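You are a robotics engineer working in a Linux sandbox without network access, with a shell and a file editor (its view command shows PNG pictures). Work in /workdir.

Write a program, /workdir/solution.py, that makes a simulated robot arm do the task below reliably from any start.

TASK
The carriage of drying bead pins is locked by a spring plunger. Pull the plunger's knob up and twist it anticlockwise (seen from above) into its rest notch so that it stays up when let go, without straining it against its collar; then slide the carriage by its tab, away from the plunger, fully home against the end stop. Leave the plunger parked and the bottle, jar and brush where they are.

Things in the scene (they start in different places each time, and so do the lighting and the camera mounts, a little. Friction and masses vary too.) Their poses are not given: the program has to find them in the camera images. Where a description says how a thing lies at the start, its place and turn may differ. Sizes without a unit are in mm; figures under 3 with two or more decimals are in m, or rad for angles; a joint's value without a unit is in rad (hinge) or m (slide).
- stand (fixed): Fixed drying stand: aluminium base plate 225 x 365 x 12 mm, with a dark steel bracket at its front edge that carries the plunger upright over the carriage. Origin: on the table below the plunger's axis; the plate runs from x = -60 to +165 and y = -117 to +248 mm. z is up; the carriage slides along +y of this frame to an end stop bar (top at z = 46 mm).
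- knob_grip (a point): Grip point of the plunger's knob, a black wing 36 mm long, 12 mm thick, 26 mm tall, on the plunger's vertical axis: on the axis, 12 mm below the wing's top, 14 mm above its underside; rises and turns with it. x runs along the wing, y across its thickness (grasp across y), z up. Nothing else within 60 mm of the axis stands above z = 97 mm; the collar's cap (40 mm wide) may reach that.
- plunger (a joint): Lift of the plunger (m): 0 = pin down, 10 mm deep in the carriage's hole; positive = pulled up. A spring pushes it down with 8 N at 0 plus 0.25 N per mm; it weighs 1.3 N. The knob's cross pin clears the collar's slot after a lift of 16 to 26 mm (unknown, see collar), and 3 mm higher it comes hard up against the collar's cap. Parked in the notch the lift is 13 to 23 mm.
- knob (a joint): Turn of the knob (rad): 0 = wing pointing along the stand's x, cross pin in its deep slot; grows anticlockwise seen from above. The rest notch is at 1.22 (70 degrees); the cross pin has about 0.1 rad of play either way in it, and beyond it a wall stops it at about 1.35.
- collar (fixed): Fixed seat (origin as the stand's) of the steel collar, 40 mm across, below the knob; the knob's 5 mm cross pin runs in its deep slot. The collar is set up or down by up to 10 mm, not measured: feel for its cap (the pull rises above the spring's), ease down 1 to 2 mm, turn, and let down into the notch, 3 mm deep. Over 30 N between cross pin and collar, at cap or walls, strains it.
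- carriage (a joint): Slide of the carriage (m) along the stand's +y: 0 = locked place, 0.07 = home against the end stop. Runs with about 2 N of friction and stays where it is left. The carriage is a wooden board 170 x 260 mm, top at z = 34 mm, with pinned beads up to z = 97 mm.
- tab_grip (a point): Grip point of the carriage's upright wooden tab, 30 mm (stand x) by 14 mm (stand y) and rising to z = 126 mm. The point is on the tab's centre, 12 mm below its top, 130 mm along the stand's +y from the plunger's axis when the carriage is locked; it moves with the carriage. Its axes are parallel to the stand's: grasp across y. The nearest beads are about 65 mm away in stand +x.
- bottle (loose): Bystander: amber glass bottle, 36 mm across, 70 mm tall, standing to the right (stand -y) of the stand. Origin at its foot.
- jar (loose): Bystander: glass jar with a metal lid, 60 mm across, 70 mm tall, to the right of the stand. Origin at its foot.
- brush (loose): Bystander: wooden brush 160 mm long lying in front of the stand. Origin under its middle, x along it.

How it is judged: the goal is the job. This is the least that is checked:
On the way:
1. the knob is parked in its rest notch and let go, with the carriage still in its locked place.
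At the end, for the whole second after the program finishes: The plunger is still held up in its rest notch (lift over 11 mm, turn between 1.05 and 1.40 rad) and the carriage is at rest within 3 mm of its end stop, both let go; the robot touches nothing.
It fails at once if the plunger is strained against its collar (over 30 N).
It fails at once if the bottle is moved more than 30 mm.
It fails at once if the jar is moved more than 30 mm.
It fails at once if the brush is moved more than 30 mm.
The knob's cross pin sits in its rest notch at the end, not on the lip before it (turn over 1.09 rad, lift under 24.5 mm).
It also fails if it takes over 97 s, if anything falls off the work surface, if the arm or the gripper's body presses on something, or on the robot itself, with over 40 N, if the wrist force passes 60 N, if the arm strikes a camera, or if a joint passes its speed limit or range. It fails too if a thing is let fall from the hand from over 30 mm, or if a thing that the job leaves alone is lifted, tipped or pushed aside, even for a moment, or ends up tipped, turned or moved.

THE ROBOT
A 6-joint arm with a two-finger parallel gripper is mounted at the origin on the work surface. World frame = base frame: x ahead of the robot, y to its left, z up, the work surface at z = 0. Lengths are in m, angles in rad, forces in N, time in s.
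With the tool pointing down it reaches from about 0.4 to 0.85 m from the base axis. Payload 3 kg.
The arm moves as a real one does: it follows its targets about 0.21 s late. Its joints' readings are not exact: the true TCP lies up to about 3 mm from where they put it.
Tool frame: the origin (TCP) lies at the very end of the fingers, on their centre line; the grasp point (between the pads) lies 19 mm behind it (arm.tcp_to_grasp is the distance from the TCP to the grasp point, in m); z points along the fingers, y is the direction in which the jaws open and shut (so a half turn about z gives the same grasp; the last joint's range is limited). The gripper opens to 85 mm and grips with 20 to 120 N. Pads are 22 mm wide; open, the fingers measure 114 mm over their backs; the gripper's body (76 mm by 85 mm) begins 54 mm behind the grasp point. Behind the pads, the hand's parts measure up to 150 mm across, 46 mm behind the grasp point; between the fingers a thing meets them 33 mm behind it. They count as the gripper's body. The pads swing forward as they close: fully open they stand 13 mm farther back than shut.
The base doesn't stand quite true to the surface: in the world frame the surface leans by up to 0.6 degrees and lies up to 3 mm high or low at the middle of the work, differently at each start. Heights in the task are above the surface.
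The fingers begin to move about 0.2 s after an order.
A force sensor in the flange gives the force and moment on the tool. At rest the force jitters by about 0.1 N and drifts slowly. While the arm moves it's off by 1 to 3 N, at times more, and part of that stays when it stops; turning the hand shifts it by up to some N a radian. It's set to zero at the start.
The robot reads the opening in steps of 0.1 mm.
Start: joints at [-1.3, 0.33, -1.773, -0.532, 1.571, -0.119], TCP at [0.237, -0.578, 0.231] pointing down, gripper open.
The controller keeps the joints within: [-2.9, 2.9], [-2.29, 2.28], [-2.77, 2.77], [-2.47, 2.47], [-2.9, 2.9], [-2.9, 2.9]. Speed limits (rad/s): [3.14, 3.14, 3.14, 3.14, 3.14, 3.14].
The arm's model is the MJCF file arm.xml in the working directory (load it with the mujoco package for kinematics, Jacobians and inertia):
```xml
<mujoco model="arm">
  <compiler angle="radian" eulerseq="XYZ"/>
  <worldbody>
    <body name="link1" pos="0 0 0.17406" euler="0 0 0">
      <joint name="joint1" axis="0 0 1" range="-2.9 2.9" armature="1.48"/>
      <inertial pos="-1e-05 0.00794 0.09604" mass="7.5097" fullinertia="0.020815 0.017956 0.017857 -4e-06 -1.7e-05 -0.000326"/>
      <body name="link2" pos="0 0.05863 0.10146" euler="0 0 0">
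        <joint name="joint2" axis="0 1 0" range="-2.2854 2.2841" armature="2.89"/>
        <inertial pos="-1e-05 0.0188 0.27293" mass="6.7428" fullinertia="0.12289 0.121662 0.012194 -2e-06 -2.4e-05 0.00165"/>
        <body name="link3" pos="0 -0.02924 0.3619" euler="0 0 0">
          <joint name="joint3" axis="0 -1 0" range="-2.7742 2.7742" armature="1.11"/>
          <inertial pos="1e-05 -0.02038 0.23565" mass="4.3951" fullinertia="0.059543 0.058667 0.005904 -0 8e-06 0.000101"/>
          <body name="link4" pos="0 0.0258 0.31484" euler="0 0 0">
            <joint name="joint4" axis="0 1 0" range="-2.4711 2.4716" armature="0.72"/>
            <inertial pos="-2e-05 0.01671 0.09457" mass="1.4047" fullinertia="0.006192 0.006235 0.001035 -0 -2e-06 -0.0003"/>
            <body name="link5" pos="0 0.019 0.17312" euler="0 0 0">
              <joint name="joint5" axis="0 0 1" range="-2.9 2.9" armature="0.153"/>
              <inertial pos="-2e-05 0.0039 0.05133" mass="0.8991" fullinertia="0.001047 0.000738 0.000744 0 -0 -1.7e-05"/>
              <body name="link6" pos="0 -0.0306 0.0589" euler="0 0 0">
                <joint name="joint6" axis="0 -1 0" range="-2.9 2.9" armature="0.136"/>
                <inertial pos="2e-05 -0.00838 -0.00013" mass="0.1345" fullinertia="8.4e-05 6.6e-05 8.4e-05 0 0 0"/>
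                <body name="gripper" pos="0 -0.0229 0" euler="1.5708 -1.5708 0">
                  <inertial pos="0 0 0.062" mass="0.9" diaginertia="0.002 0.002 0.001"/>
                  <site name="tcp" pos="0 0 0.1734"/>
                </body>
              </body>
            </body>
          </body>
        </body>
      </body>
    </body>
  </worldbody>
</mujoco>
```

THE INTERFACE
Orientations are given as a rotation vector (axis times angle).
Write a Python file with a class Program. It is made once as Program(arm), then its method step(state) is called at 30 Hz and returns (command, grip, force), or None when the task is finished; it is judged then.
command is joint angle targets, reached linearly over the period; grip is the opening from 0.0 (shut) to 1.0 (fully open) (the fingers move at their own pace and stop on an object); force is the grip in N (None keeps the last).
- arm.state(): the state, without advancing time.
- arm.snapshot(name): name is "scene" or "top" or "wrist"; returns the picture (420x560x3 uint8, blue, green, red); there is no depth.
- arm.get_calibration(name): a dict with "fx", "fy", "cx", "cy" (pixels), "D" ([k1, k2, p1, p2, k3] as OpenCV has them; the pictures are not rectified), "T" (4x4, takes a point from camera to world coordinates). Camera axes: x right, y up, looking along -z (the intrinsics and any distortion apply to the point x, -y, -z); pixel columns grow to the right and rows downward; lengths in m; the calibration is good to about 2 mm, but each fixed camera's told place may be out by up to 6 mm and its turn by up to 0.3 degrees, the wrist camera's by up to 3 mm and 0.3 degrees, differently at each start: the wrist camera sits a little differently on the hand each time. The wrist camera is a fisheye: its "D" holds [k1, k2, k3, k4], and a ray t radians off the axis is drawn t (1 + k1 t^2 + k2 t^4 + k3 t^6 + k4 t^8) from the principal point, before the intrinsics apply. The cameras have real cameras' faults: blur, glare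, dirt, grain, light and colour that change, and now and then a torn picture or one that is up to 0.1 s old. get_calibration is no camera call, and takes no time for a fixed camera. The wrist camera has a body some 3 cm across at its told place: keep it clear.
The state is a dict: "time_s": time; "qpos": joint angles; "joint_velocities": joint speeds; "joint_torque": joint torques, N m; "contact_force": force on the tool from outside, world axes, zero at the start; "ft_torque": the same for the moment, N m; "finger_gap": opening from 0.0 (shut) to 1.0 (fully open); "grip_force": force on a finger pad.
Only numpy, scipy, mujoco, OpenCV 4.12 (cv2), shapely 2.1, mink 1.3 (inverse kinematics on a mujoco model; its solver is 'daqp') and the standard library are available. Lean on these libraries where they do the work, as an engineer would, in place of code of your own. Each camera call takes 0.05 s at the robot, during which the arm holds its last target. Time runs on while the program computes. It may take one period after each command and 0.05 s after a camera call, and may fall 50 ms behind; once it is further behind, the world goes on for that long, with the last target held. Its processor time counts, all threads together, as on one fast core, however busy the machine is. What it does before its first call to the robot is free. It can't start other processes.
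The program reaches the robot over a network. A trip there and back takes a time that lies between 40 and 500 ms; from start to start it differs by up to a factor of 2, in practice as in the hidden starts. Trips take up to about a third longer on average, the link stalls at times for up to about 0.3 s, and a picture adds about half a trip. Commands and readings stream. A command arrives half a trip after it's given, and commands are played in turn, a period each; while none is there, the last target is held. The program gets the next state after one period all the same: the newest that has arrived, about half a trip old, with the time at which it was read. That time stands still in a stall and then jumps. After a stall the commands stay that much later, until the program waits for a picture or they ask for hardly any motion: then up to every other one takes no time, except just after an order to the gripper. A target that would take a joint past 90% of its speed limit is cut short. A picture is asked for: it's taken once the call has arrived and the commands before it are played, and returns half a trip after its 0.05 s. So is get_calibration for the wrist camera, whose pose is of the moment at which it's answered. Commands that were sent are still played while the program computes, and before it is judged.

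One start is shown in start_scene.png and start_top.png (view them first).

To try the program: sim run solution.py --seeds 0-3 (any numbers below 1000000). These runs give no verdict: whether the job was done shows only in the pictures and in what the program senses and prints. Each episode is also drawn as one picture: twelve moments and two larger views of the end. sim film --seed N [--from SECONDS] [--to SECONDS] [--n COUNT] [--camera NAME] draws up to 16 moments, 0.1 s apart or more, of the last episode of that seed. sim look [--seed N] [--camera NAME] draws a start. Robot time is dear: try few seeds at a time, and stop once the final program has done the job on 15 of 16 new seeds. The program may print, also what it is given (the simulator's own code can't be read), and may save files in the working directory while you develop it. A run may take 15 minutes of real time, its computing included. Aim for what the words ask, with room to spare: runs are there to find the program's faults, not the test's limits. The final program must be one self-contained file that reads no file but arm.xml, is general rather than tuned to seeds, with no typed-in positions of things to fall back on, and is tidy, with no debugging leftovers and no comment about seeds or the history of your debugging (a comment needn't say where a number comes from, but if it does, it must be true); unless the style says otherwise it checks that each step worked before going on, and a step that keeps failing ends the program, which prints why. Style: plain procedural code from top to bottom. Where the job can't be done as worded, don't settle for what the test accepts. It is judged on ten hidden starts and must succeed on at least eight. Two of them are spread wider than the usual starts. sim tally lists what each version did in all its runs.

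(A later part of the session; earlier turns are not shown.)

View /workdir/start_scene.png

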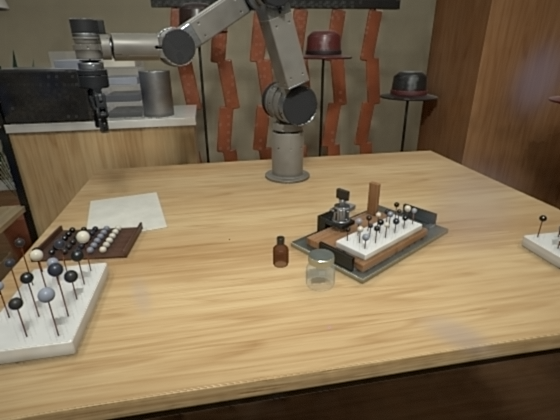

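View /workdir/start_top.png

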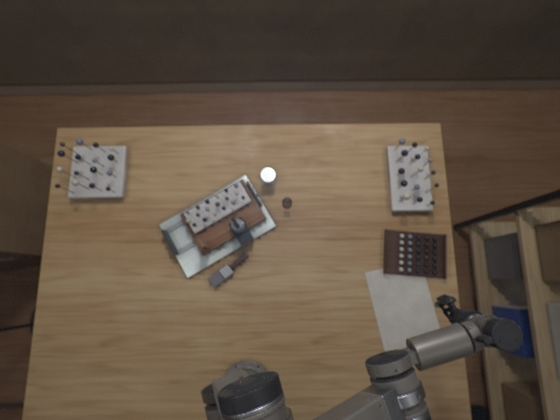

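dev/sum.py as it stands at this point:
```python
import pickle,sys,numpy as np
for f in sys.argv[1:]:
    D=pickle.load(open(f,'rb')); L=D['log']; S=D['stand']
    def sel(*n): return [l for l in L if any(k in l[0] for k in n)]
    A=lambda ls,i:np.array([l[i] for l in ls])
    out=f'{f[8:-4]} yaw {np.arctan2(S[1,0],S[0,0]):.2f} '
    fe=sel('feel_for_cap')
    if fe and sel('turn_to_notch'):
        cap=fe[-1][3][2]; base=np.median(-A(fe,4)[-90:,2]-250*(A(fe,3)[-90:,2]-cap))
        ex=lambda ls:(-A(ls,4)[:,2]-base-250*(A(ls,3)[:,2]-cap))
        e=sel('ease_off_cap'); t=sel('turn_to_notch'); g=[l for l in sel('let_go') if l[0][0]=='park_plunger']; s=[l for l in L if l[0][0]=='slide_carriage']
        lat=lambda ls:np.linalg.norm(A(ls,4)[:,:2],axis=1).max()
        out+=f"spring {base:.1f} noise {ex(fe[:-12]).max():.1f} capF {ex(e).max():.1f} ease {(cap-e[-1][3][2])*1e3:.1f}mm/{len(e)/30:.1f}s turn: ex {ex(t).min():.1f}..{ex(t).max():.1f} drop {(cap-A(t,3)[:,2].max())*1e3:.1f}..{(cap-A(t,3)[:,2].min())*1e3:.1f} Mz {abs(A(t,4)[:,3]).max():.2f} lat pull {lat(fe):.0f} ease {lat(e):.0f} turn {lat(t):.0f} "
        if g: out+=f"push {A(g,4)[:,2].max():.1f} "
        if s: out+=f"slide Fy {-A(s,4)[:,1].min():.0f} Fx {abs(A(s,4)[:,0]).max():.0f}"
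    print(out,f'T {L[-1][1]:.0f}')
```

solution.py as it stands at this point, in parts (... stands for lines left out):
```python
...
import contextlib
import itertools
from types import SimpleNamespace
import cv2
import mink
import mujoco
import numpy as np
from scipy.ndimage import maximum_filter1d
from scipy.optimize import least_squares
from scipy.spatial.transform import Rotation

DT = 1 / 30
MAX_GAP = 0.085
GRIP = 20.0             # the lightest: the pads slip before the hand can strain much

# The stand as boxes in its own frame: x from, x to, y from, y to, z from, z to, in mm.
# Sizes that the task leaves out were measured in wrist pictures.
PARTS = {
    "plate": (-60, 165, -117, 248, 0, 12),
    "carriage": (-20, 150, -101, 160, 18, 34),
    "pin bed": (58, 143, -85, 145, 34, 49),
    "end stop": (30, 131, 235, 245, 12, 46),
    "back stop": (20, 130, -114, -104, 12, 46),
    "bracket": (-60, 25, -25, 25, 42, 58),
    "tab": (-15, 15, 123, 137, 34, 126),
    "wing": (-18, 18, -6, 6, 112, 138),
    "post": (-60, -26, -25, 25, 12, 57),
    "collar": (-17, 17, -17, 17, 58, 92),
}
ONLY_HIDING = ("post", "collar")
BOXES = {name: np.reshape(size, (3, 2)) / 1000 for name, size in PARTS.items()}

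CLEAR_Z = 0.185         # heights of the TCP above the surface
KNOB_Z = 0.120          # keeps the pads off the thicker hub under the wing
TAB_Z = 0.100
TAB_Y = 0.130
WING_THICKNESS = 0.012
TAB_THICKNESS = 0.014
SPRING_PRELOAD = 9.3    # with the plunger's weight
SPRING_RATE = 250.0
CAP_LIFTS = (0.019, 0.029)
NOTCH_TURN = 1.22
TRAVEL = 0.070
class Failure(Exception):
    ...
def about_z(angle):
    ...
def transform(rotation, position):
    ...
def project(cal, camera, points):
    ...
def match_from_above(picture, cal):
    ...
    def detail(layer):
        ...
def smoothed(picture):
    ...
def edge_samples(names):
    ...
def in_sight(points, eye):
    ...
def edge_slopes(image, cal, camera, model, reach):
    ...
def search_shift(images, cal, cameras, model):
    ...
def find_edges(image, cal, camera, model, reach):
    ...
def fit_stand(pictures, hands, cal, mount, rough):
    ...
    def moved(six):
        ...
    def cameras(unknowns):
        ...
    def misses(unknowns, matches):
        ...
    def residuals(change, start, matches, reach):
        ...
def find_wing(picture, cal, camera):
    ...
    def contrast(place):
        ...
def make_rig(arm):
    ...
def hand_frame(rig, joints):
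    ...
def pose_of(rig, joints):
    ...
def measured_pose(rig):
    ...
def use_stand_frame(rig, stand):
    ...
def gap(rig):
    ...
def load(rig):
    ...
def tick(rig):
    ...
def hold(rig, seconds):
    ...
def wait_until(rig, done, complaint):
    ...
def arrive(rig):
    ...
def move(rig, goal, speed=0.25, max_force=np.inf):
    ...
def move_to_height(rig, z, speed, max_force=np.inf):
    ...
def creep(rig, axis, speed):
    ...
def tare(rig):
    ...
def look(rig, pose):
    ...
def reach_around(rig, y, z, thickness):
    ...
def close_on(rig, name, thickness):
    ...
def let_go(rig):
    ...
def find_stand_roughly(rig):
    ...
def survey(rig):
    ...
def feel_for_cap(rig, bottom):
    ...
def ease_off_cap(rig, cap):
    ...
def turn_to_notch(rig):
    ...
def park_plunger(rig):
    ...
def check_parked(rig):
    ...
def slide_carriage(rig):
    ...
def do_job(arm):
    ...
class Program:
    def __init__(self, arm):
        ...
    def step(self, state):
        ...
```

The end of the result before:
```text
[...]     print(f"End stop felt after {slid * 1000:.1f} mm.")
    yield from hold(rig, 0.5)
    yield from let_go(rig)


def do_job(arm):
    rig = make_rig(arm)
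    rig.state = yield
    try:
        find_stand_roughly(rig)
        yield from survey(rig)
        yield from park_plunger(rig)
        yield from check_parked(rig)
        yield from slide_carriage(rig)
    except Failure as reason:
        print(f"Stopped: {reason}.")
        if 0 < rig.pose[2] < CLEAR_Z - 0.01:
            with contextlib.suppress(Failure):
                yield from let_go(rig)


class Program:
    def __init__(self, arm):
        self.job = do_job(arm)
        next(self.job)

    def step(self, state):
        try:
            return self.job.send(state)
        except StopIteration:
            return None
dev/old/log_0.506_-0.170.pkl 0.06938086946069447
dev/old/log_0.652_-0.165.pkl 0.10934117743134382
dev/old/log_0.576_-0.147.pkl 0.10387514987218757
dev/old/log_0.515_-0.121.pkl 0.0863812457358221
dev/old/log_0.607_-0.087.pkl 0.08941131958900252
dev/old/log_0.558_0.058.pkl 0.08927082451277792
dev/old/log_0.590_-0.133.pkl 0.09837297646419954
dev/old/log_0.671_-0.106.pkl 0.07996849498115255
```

```bash
cd /workdir; sed -i 's/# the lightest: the pads slip before the hand can strain much/# the lightest grip there is, and enough for the spring/; s/# Sizes that the task leaves out were measured in wrist pictures./# Sizes that the task leaves out are estimates from wrist pictures./' solution.py
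sed -i 's/^ONLY_HIDING = ("post", "collar")/ONLY_HIDING = ("post", "collar")    # these hide other parts; their own edges are not fitted/' solution.py
mv dev/log_* dev/old; cat solution.py dev/tail.py > dev/run.py; sim run dev/run.py --seeds 100-107 | grep -v drawn; python dev/sum.py dev/log_*; python dev/ver.py dev/log_*
```

View /workdir/dev/m.png

```text
seed 100: ran (66.0 s, 1.21 s of it while the program computed)
  peaks (forces smoothed over 0.04 s; joint_speed as a share of its limit): {'wrist_N': 30.28, 'joint_speed': 0.56}
  printed:
    Stand found; 83% of its edges fit.
    Cap felt at a lift of 26.0 mm; knob turned.
    Plunger parked (turn 1.22 rad, lift 22 mm).
    End stop felt after 70.9 mm.
    dev/log_0.542_-0.165.pkl
seed 101: ran (68.63 s, 1.62 s of it while the program computed)
  peaks (forces smoothed over 0.04 s; joint_speed as a share of its limit): {'wrist_N': 29.61, 'joint_speed': 0.56}
  printed:
    Stand found; 79% of its edges fit.
    Cap felt at a lift of 28.9 mm; knob turned.
    Plunger parked (turn 1.22 rad, lift 26 mm).
    End stop felt after 71.3 mm.
    dev/log_0.471_-0.206.pkl
seed 102: ran (66.95 s, 1.41 s of it while the program computed)
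  peaks (forces smoothed over 0.04 s; joint_speed as a share of its limit): {'wrist_N': 29.42, 'joint_speed': 0.56}
  printed:
    Stand found; 81% of its edges fit.
    Cap felt at a lift of 29.0 mm; knob turned.
    Plunger parked (turn 1.26 rad, lift 26 mm).
    End stop felt after 71.0 mm.
    dev/log_0.532_-0.219.pkl
seed 103: ran (66.85 s, 1.1 s of it while the program computed)
  peaks (forces smoothed over 0.04 s; joint_speed as a share of its limit): {'wrist_N': 26.91, 'joint_speed': 0.56}
  printed:
    Stand found; 84% of its edges fit.
    Cap felt at a lift of 26.2 mm; knob turned.
    Plunger parked (turn 1.22 rad, lift 22 mm).
    End stop felt after 71.0 mm.
    dev/log_0.592_-0.190.pkl
seed 104: ran (68.1 s, 1.38 s of it while the program computed)
  peaks (forces smoothed over 0.04 s; joint_speed as a share of its limit): {'wrist_N': 32.13, 'joint_speed': 0.56}
  printed:
    Stand found; 82% of its edges fit.
    Cap felt at a lift of 25.6 mm; knob turned.
    Plunger parked (turn 1.26 rad, lift 20 mm).
    End stop felt after 70.5 mm.
    dev/log_0.614_-0.212.pkl
seed 105: ran (66.87 s, 1.88 s of it while the program computed)
  peaks (forces smoothed over 0.04 s; joint_speed as a share of its limit): {'wrist_N': 27.1, 'joint_speed': 0.56}
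  printed:
    Stand found; 85% of its edges fit.
    Cap felt at a lift of 25.2 mm; knob turned.
    Plunger parked (turn 1.22 rad, lift 22 mm).
    End stop felt after 70.9 mm.
    dev/log_0.618_-0.077.pkl
seed 106: ran (64.56 s, 3.52 s of it while the program computed)
  peaks (forces smoothed over 0.04 s; joint_speed as a share of its limit): {'wrist_N': 32.08, 'joint_speed': 0.56}
  printed:
    Stand found; 85% of its edges fit.
    Cap felt at a lift of 22.3 mm; knob turned.
    Plunger parked (turn 1.22 rad, lift 18 mm).
    End stop felt after 70.7 mm.
    dev/log_0.459_-0.144.pkl
seed 107: ran (64.1 s, 1.36 s of it while the program computed)
  peaks (forces smoothed over 0.04 s; joint_speed as a share of its limit): {'wrist_N': 29.83, 'joint_speed': 0.55}
  printed:
    Stand found; 84% of its edges fit.
    Cap felt at a lift of 20.8 mm; knob turned.
    Plunger parked (turn 1.26 rad, lift 16 mm).
    End stop felt after 70.7 mm.
    dev/log_0.556_-0.189.pkl
8 run
0.459_-0.144 yaw -0.05 spring 14.8 noise 0.5 capF 10.3 ease 0.9mm/3.0s turn: ex -1.3..0.1 drop 0.9..0.9 Mz 0.07 lat pull 17 ease 24 turn 16 push 4.1 slide Fy 14 Fx 4 T 62
0.471_-0.206 yaw 0.19 spring 17.1 noise 0.3 capF 8.0 ease 1.0mm/3.0s turn: ex -1.2..0.2 drop 1.0..1.0 Mz 0.08 lat pull 15 ease 22 turn 15 push 0.7 slide Fy 16 Fx 6 T 67
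0.532_-0.219 yaw -0.08 spring 16.7 noise 0.5 capF 6.6 ease 1.2mm/3.3s turn: ex -1.3..0.5 drop 1.2..1.3 Mz 0.03 lat pull 17 ease 22 turn 20 push 0.5 slide Fy 11 Fx 5 T 65
0.542_-0.165 yaw -0.05 spring 16.1 noise 0.3 capF 7.2 ease 1.2mm/3.4s turn: ex -1.2..0.1 drop 1.2..1.3 Mz 0.02 lat pull 17 ease 22 turn 27 push 0.6 slide Fy 14 Fx 5 T 64
0.556_-0.189 yaw 0.23 spring 14.5 noise 0.4 capF 7.3 ease 1.4mm/3.5s turn: ex -1.3..0.7 drop 1.2..1.2 Mz 0.19 lat pull 16 ease 22 turn 27 push 0.9 slide Fy 13 Fx 8 T 62
0.592_-0.190 yaw -0.02 spring 16.0 noise 0.4 capF 6.4 ease 1.3mm/3.5s turn: ex -1.7..0.2 drop 1.3..1.4 Mz 0.09 lat pull 14 ease 19 turn 20 push 0.6 slide Fy 13 Fx 3 T 65
0.614_-0.212 yaw 0.02 spring 16.3 noise 0.3 capF 6.7 ease 1.4mm/3.7s turn: ex -1.3..0.5 drop 1.0..1.4 Mz 0.04 lat pull 16 ease 21 turn 28 push 1.2 slide Fy 13 Fx 3 T 66
0.618_-0.077 yaw -0.14 spring 15.9 noise 0.5 capF 6.2 ease 1.2mm/3.5s turn: ex -1.5..0.4 drop 1.2..1.3 Mz 0.04 lat pull 14 ease 19 turn 21 push 0.7 slide Fy 16 Fx 8 T 65
0.459_-0.144 before [-0.02   0.004] | slide 72.0 turn 1.24 lift 17.0 cap-6: 16.3
0.471_-0.206 before [-0.02   0.006] | slide 73.5 turn 1.24 lift 24.0 cap-6: 22.9
0.532_-0.219 before [-0.02   0.006] | slide 72.0 turn 1.20 lift 25.0 cap-6: 23.0
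0.542_-0.165 before [-0.06   0.008] | slide 73.0 turn 1.20 lift 21.5 cap-6: 20.0
0.556_-0.189 before [-0.02  0.  ] | slide 73.3 turn 1.22 lift 14.5 cap-6: 14.8
0.592_-0.190 before [-0.02   0.006] | slide 72.0 turn 1.22 lift 22.0 cap-6: 20.2
0.614_-0.212 before [-0.02  0.  ] | slide 72.0 turn 1.22 lift 19.5 cap-6: 19.6
0.618_-0.077 before [-0.02   0.006] | slide 72.3 turn 1.22 lift 20.5 cap-6: 19.2
```

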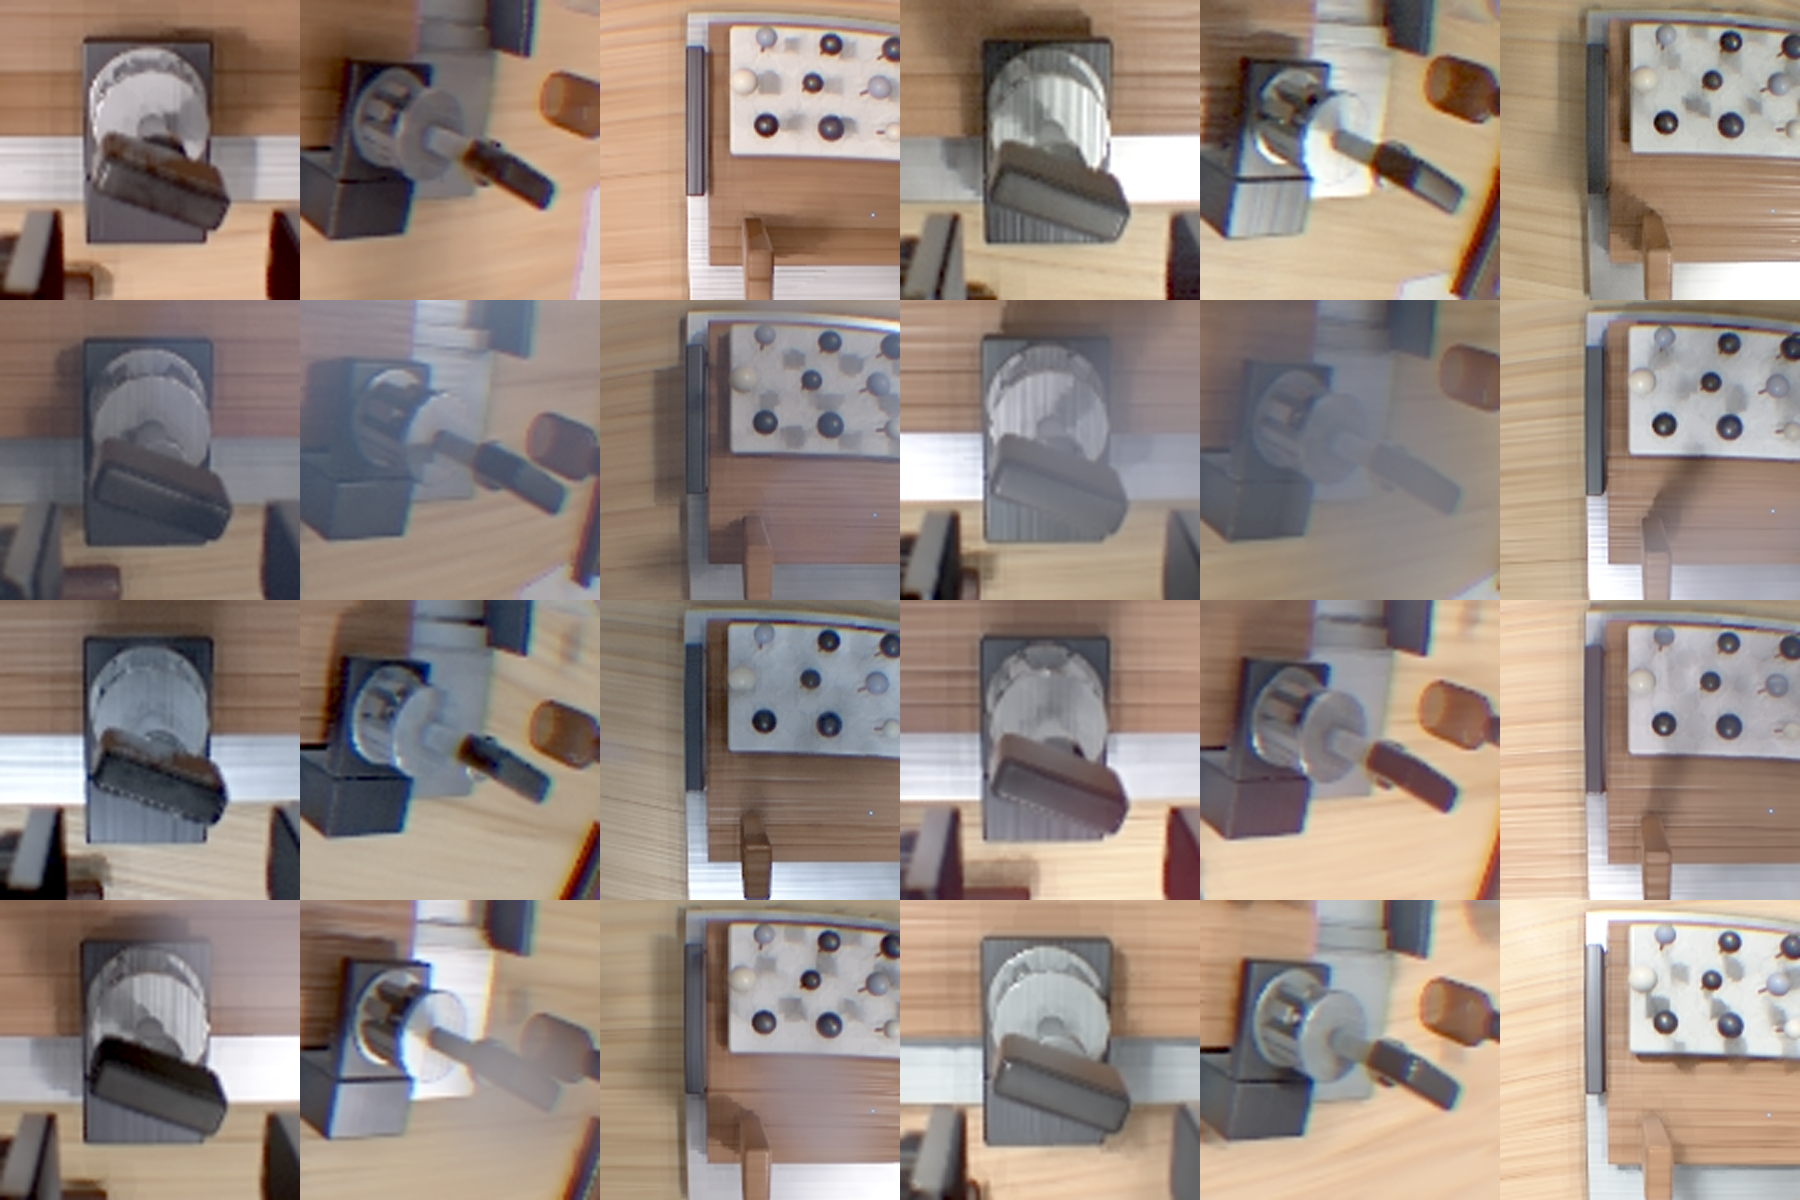

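```bash
cd /workdir; python - <<'E'
import pickle,glob,numpy as np
L=pickle.load(open('dev/log_0.556_-0.189.pkl','rb'))['log']
t=[l for l in L if 'turn_to_notch' in l[0]]; print([(float(round(l[3][3],2)),float(round(l[4][3],2))) for l in t[::20]])
g=[l for l in L if 'let_go' in l[0] and l[0][0]=='park_plunger']; print('free air, same heading',np.median([l[4][3] for l in g[-15:]]))
for f in glob.glob('dev/log*'):
    L=pickle.load(open(f,'rb'))['log']; print(round(min(0.1+0.16*l[2][3]+l[4][3] for l in L if 'turn_to_notch' in l[0]),3),end=' ')
E
mkdir -p dev/a; mv dev/log_* dev/a; sim run dev/run.py --seeds 108-115 | grep -v drawn; python dev/sum.py dev/log_*; python dev/ver.py dev/log_*
```

View /workdir/dev/m.png

```text
[(0.0, 0.02), (0.09, 0.03), (0.13, 0.02), (0.15, -0.0), (0.18, 0.04), (0.21, 0.01), (0.32, 0.03), (0.52, 0.05), (0.72, 0.09), (0.92, 0.11), (1.12, 0.14)]
free air, same heading 0.17564936880855875
0.088 0.089 0.098 0.103 0.076 0.088 0.109 0.115 seed 108: ran (62.34 s, 1.36 s of it while the program computed)
  peaks (forces smoothed over 0.04 s; joint_speed as a share of its limit): {'wrist_N': 30.29, 'joint_speed': 0.56}
  printed:
    Stand found; 82% of its edges fit.
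    Cap felt at a lift of 23.6 mm; knob turned.
    Plunger parked (turn 1.26 rad, lift 16 mm).
    End stop felt after 70.5 mm.
    dev/log_0.473_-0.009.pkl
seed 109: ran (67.09 s, 3.12 s of it while the program computed)
  peaks (forces smoothed over 0.04 s; joint_speed as a share of its limit): {'wrist_N': 26.41, 'joint_speed': 0.56}
  printed:
    Stand found; 80% of its edges fit.
    Cap felt at a lift of 24.6 mm; knob turned.
    Plunger parked (turn 1.22 rad, lift 20 mm).
    End stop felt after 71.0 mm.
    dev/log_0.585_-0.022.pkl
seed 110: ran (62.32 s, 0.87 s of it while the program computed)
  peaks (forces smoothed over 0.04 s; joint_speed as a share of its limit): {'wrist_N': 29.24, 'joint_speed': 0.56}
  printed:
    Stand found; 82% of its edges fit.
    Cap felt at a lift of 20.1 mm; knob turned.
    Plunger parked (turn 1.26 rad, lift 18 mm).
    End stop felt after 70.8 mm.
    dev/log_0.566_-0.045.pkl
seed 111: ran (69.27 s, 4.7 s of it while the program computed)
  peaks (forces smoothed over 0.04 s; joint_speed as a share of its limit): {'wrist_N': 29.15, 'joint_speed': 0.55}
  printed:
    Stand found; 82% of its edges fit.
    Cap felt at a lift of 21.6 mm; knob turned.
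    Plunger parked (turn 1.22 rad, lift 18 mm).
    End stop felt after 71.3 mm.
    dev/log_0.600_-0.186.pkl
seed 112: ran (63.58 s, 0.93 s of it while the program computed)
  peaks (forces smoothed over 0.04 s; joint_speed as a share of its limit): {'wrist_N': 29.06, 'joint_speed': 0.56}
  printed:
    Stand found; 85% of its edges fit.
    Cap felt at a lift of 22.3 mm; knob turned.
    Plunger parked (turn 1.22 rad, lift 20 mm).
    End stop felt after 71.0 mm.
    dev/log_0.434_-0.001.pkl
seed 113: ran (64.28 s, 1.09 s of it while the program computed)
  peaks (forces smoothed over 0.04 s; joint_speed as a share of its limit): {'wrist_N': 29.88, 'joint_speed': 0.55}
  printed:
    Stand found; 85% of its edges fit.
    Cap felt at a lift of 19.6 mm; knob turned.
    Plunger parked (turn 1.26 rad, lift 14 mm).
    End stop felt after 70.7 mm.
    dev/log_0.610_-0.113.pkl
seed 114: ran (64.74 s, 1.17 s of it while the program computed)
  peaks (forces smoothed over 0.04 s; joint_speed as a share of its limit): {'wrist_N': 28.3, 'joint_speed': 0.56}
  printed:
    Stand found; 86% of its edges fit.
    Cap felt at a lift of 28.1 mm; knob turned.
    Plunger parked (turn 1.22 rad, lift 24 mm).
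    End stop felt after 71.1 mm.
    dev/log_0.495_-0.165.pkl
seed 115: stopped at 2.73 s: the program stopped with an error, or used up its computing time (2.73 s, 1.52 s of it while the program computed)
  peaks (forces smoothed over 0.04 s; joint_speed as a share of its limit): {'wrist_N': 0.02, 'joint_speed': 0.0}
  printed:
    Traceback (most recent call last):
      File "/workdir/dev/run.py", line 612, in step
        s.arm.snapshot('wrist'); c=s.arm.get_calibration('wrist'); S=_RIG[0].stand
                                                                     ~~~~^^^
    IndexError: list index out of range
    Stopped: the top camera does not show the stand (best match 0.30).
8 run
0.434_-0.001 yaw -0.41 spring 15.2 noise 0.4 capF 10.8 ease 0.1mm/2.5s turn: ex -1.2..1.7 drop -0.0..0.4 Mz 0.08 lat pull 11 ease 20 turn 8 push 3.0 slide Fy 16 Fx 8 T 62
0.473_-0.009 yaw -0.02 spring 15.3 noise 0.4 capF 8.2 ease 0.7mm/2.7s turn: ex -1.2..0.4 drop 0.7..0.7 Mz 0.05 lat pull 16 ease 22 turn 19 push 2.6 slide Fy 12 Fx 4 T 61
0.495_-0.165 yaw -0.28 spring 16.2 noise 0.4 capF 7.3 ease 1.0mm/3.0s turn: ex -1.1..0.2 drop 0.9..1.0 Mz 0.11 lat pull 14 ease 20 turn 16 push 1.8 slide Fy 12 Fx 6 T 63
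0.566_-0.045 yaw 0.04 spring 14.4 noise 0.6 capF 8.2 ease 1.2mm/3.3s turn: ex -1.3..0.5 drop 1.1..1.2 Mz 0.15 lat pull 17 ease 22 turn 17 push 0.7 slide Fy 15 Fx 6 T 60
0.585_-0.022 yaw 0.32 spring 15.5 noise 0.5 capF 6.4 ease 1.1mm/3.3s turn: ex -1.1..0.5 drop 0.9..1.1 Mz 0.05 lat pull 12 ease 17 turn 21 push 0.4 slide Fy 13 Fx 5 T 65
0.600_-0.186 yaw 0.47 spring 15.0 noise 0.4 capF 7.4 ease 1.3mm/3.7s turn: ex -1.2..0.3 drop 1.3..1.3 Mz 0.03 lat pull 16 ease 22 turn 26 push 1.0 slide Fy 16 Fx 11 T 67
0.610_-0.113 yaw -0.01 spring 14.2 noise 0.3 capF 6.4 ease 1.3mm/3.5s turn: ex -1.3..0.4 drop 1.0..1.4 Mz 0.14 lat pull 13 ease 19 turn 27 push 1.6 slide Fy 11 Fx 4 T 62
0.434_-0.001 before [-0.02  0.  ] | slide 72.8 turn 1.22 lift 17.0 cap-6: 16.3
0.473_-0.009 before [-0.02   0.004] | slide 73.5 turn 1.20 lift 18.0 cap-6: 17.6
0.495_-0.165 before [0.02  0.006] | slide 72.0 turn 1.20 lift 23.0 cap-6: 22.1
0.566_-0.045 before [0.06 0.01] | slide 71.5 turn 1.18 lift 15.0 cap-6: 14.1
0.585_-0.022 before [0.02  0.008] | slide 73.3 turn 1.22 lift 19.5 cap-6: 18.6
0.600_-0.186 before [0.02  0.012] | slide 73.3 turn 1.22 lift 17.0 cap-6: 15.6
0.610_-0.113 before [-0.02  0.  ] | slide 73.5 turn 1.22 lift 13.0 cap-6: 13.6
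```

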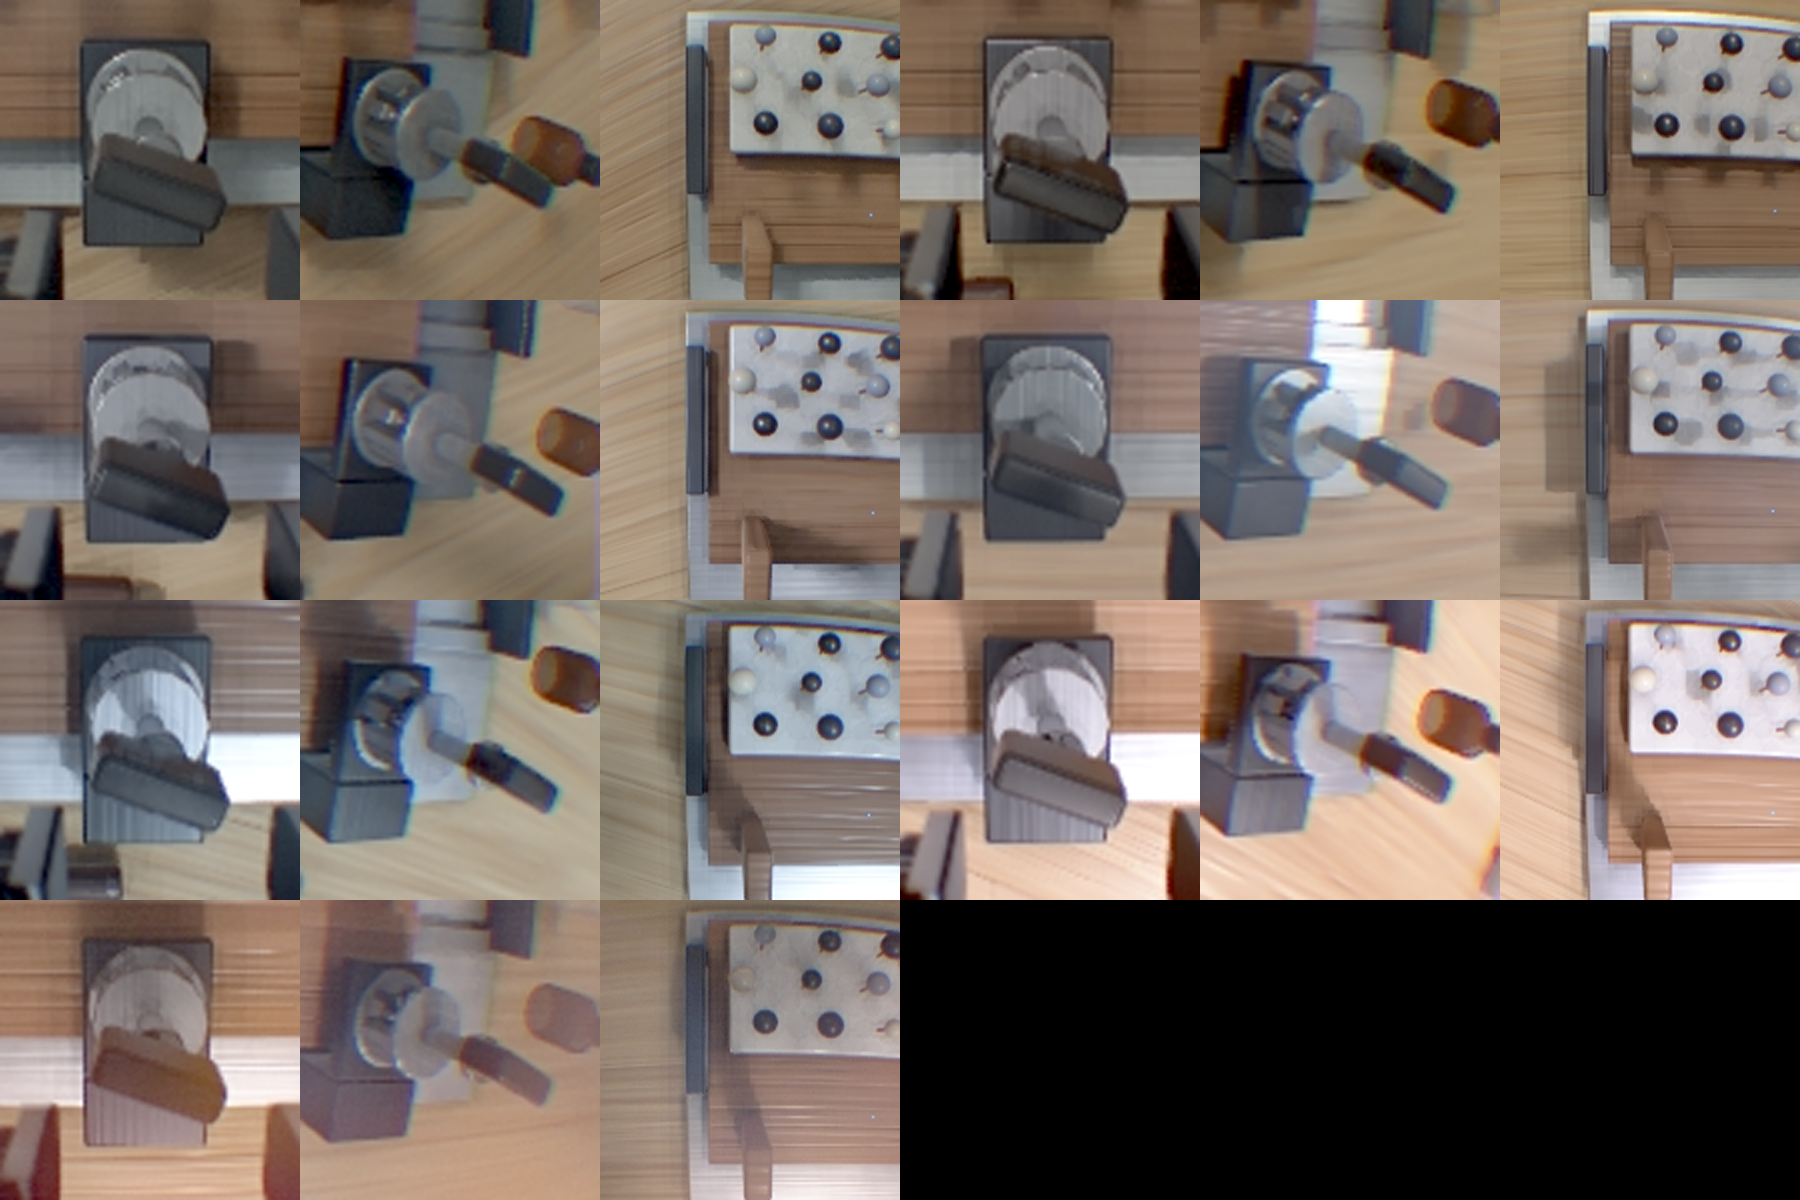

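```bash
cd /workdir; sim look --seed 115 --camera top; sim look --seed 115 --camera scene; python - <<'E'
import cv2,glob,os,numpy as np
f=sorted(glob.glob('pics/look_*.png'),key=lambda s:int(s[10:-4]))[-2:]; print(f)
cv2.imwrite('dev/m.png',cv2.resize(np.hstack([cv2.imread(x) for x in f]),None,fx=1.6,fy=1.6,interpolation=cv2.INTER_CUBIC))
E
```

View /workdir/dev/m.png

```text
picture: /workdir/pics/look_56.png
picture: /workdir/pics/look_57.png
['pics/look_56.png', 'pics/look_57.png']
```

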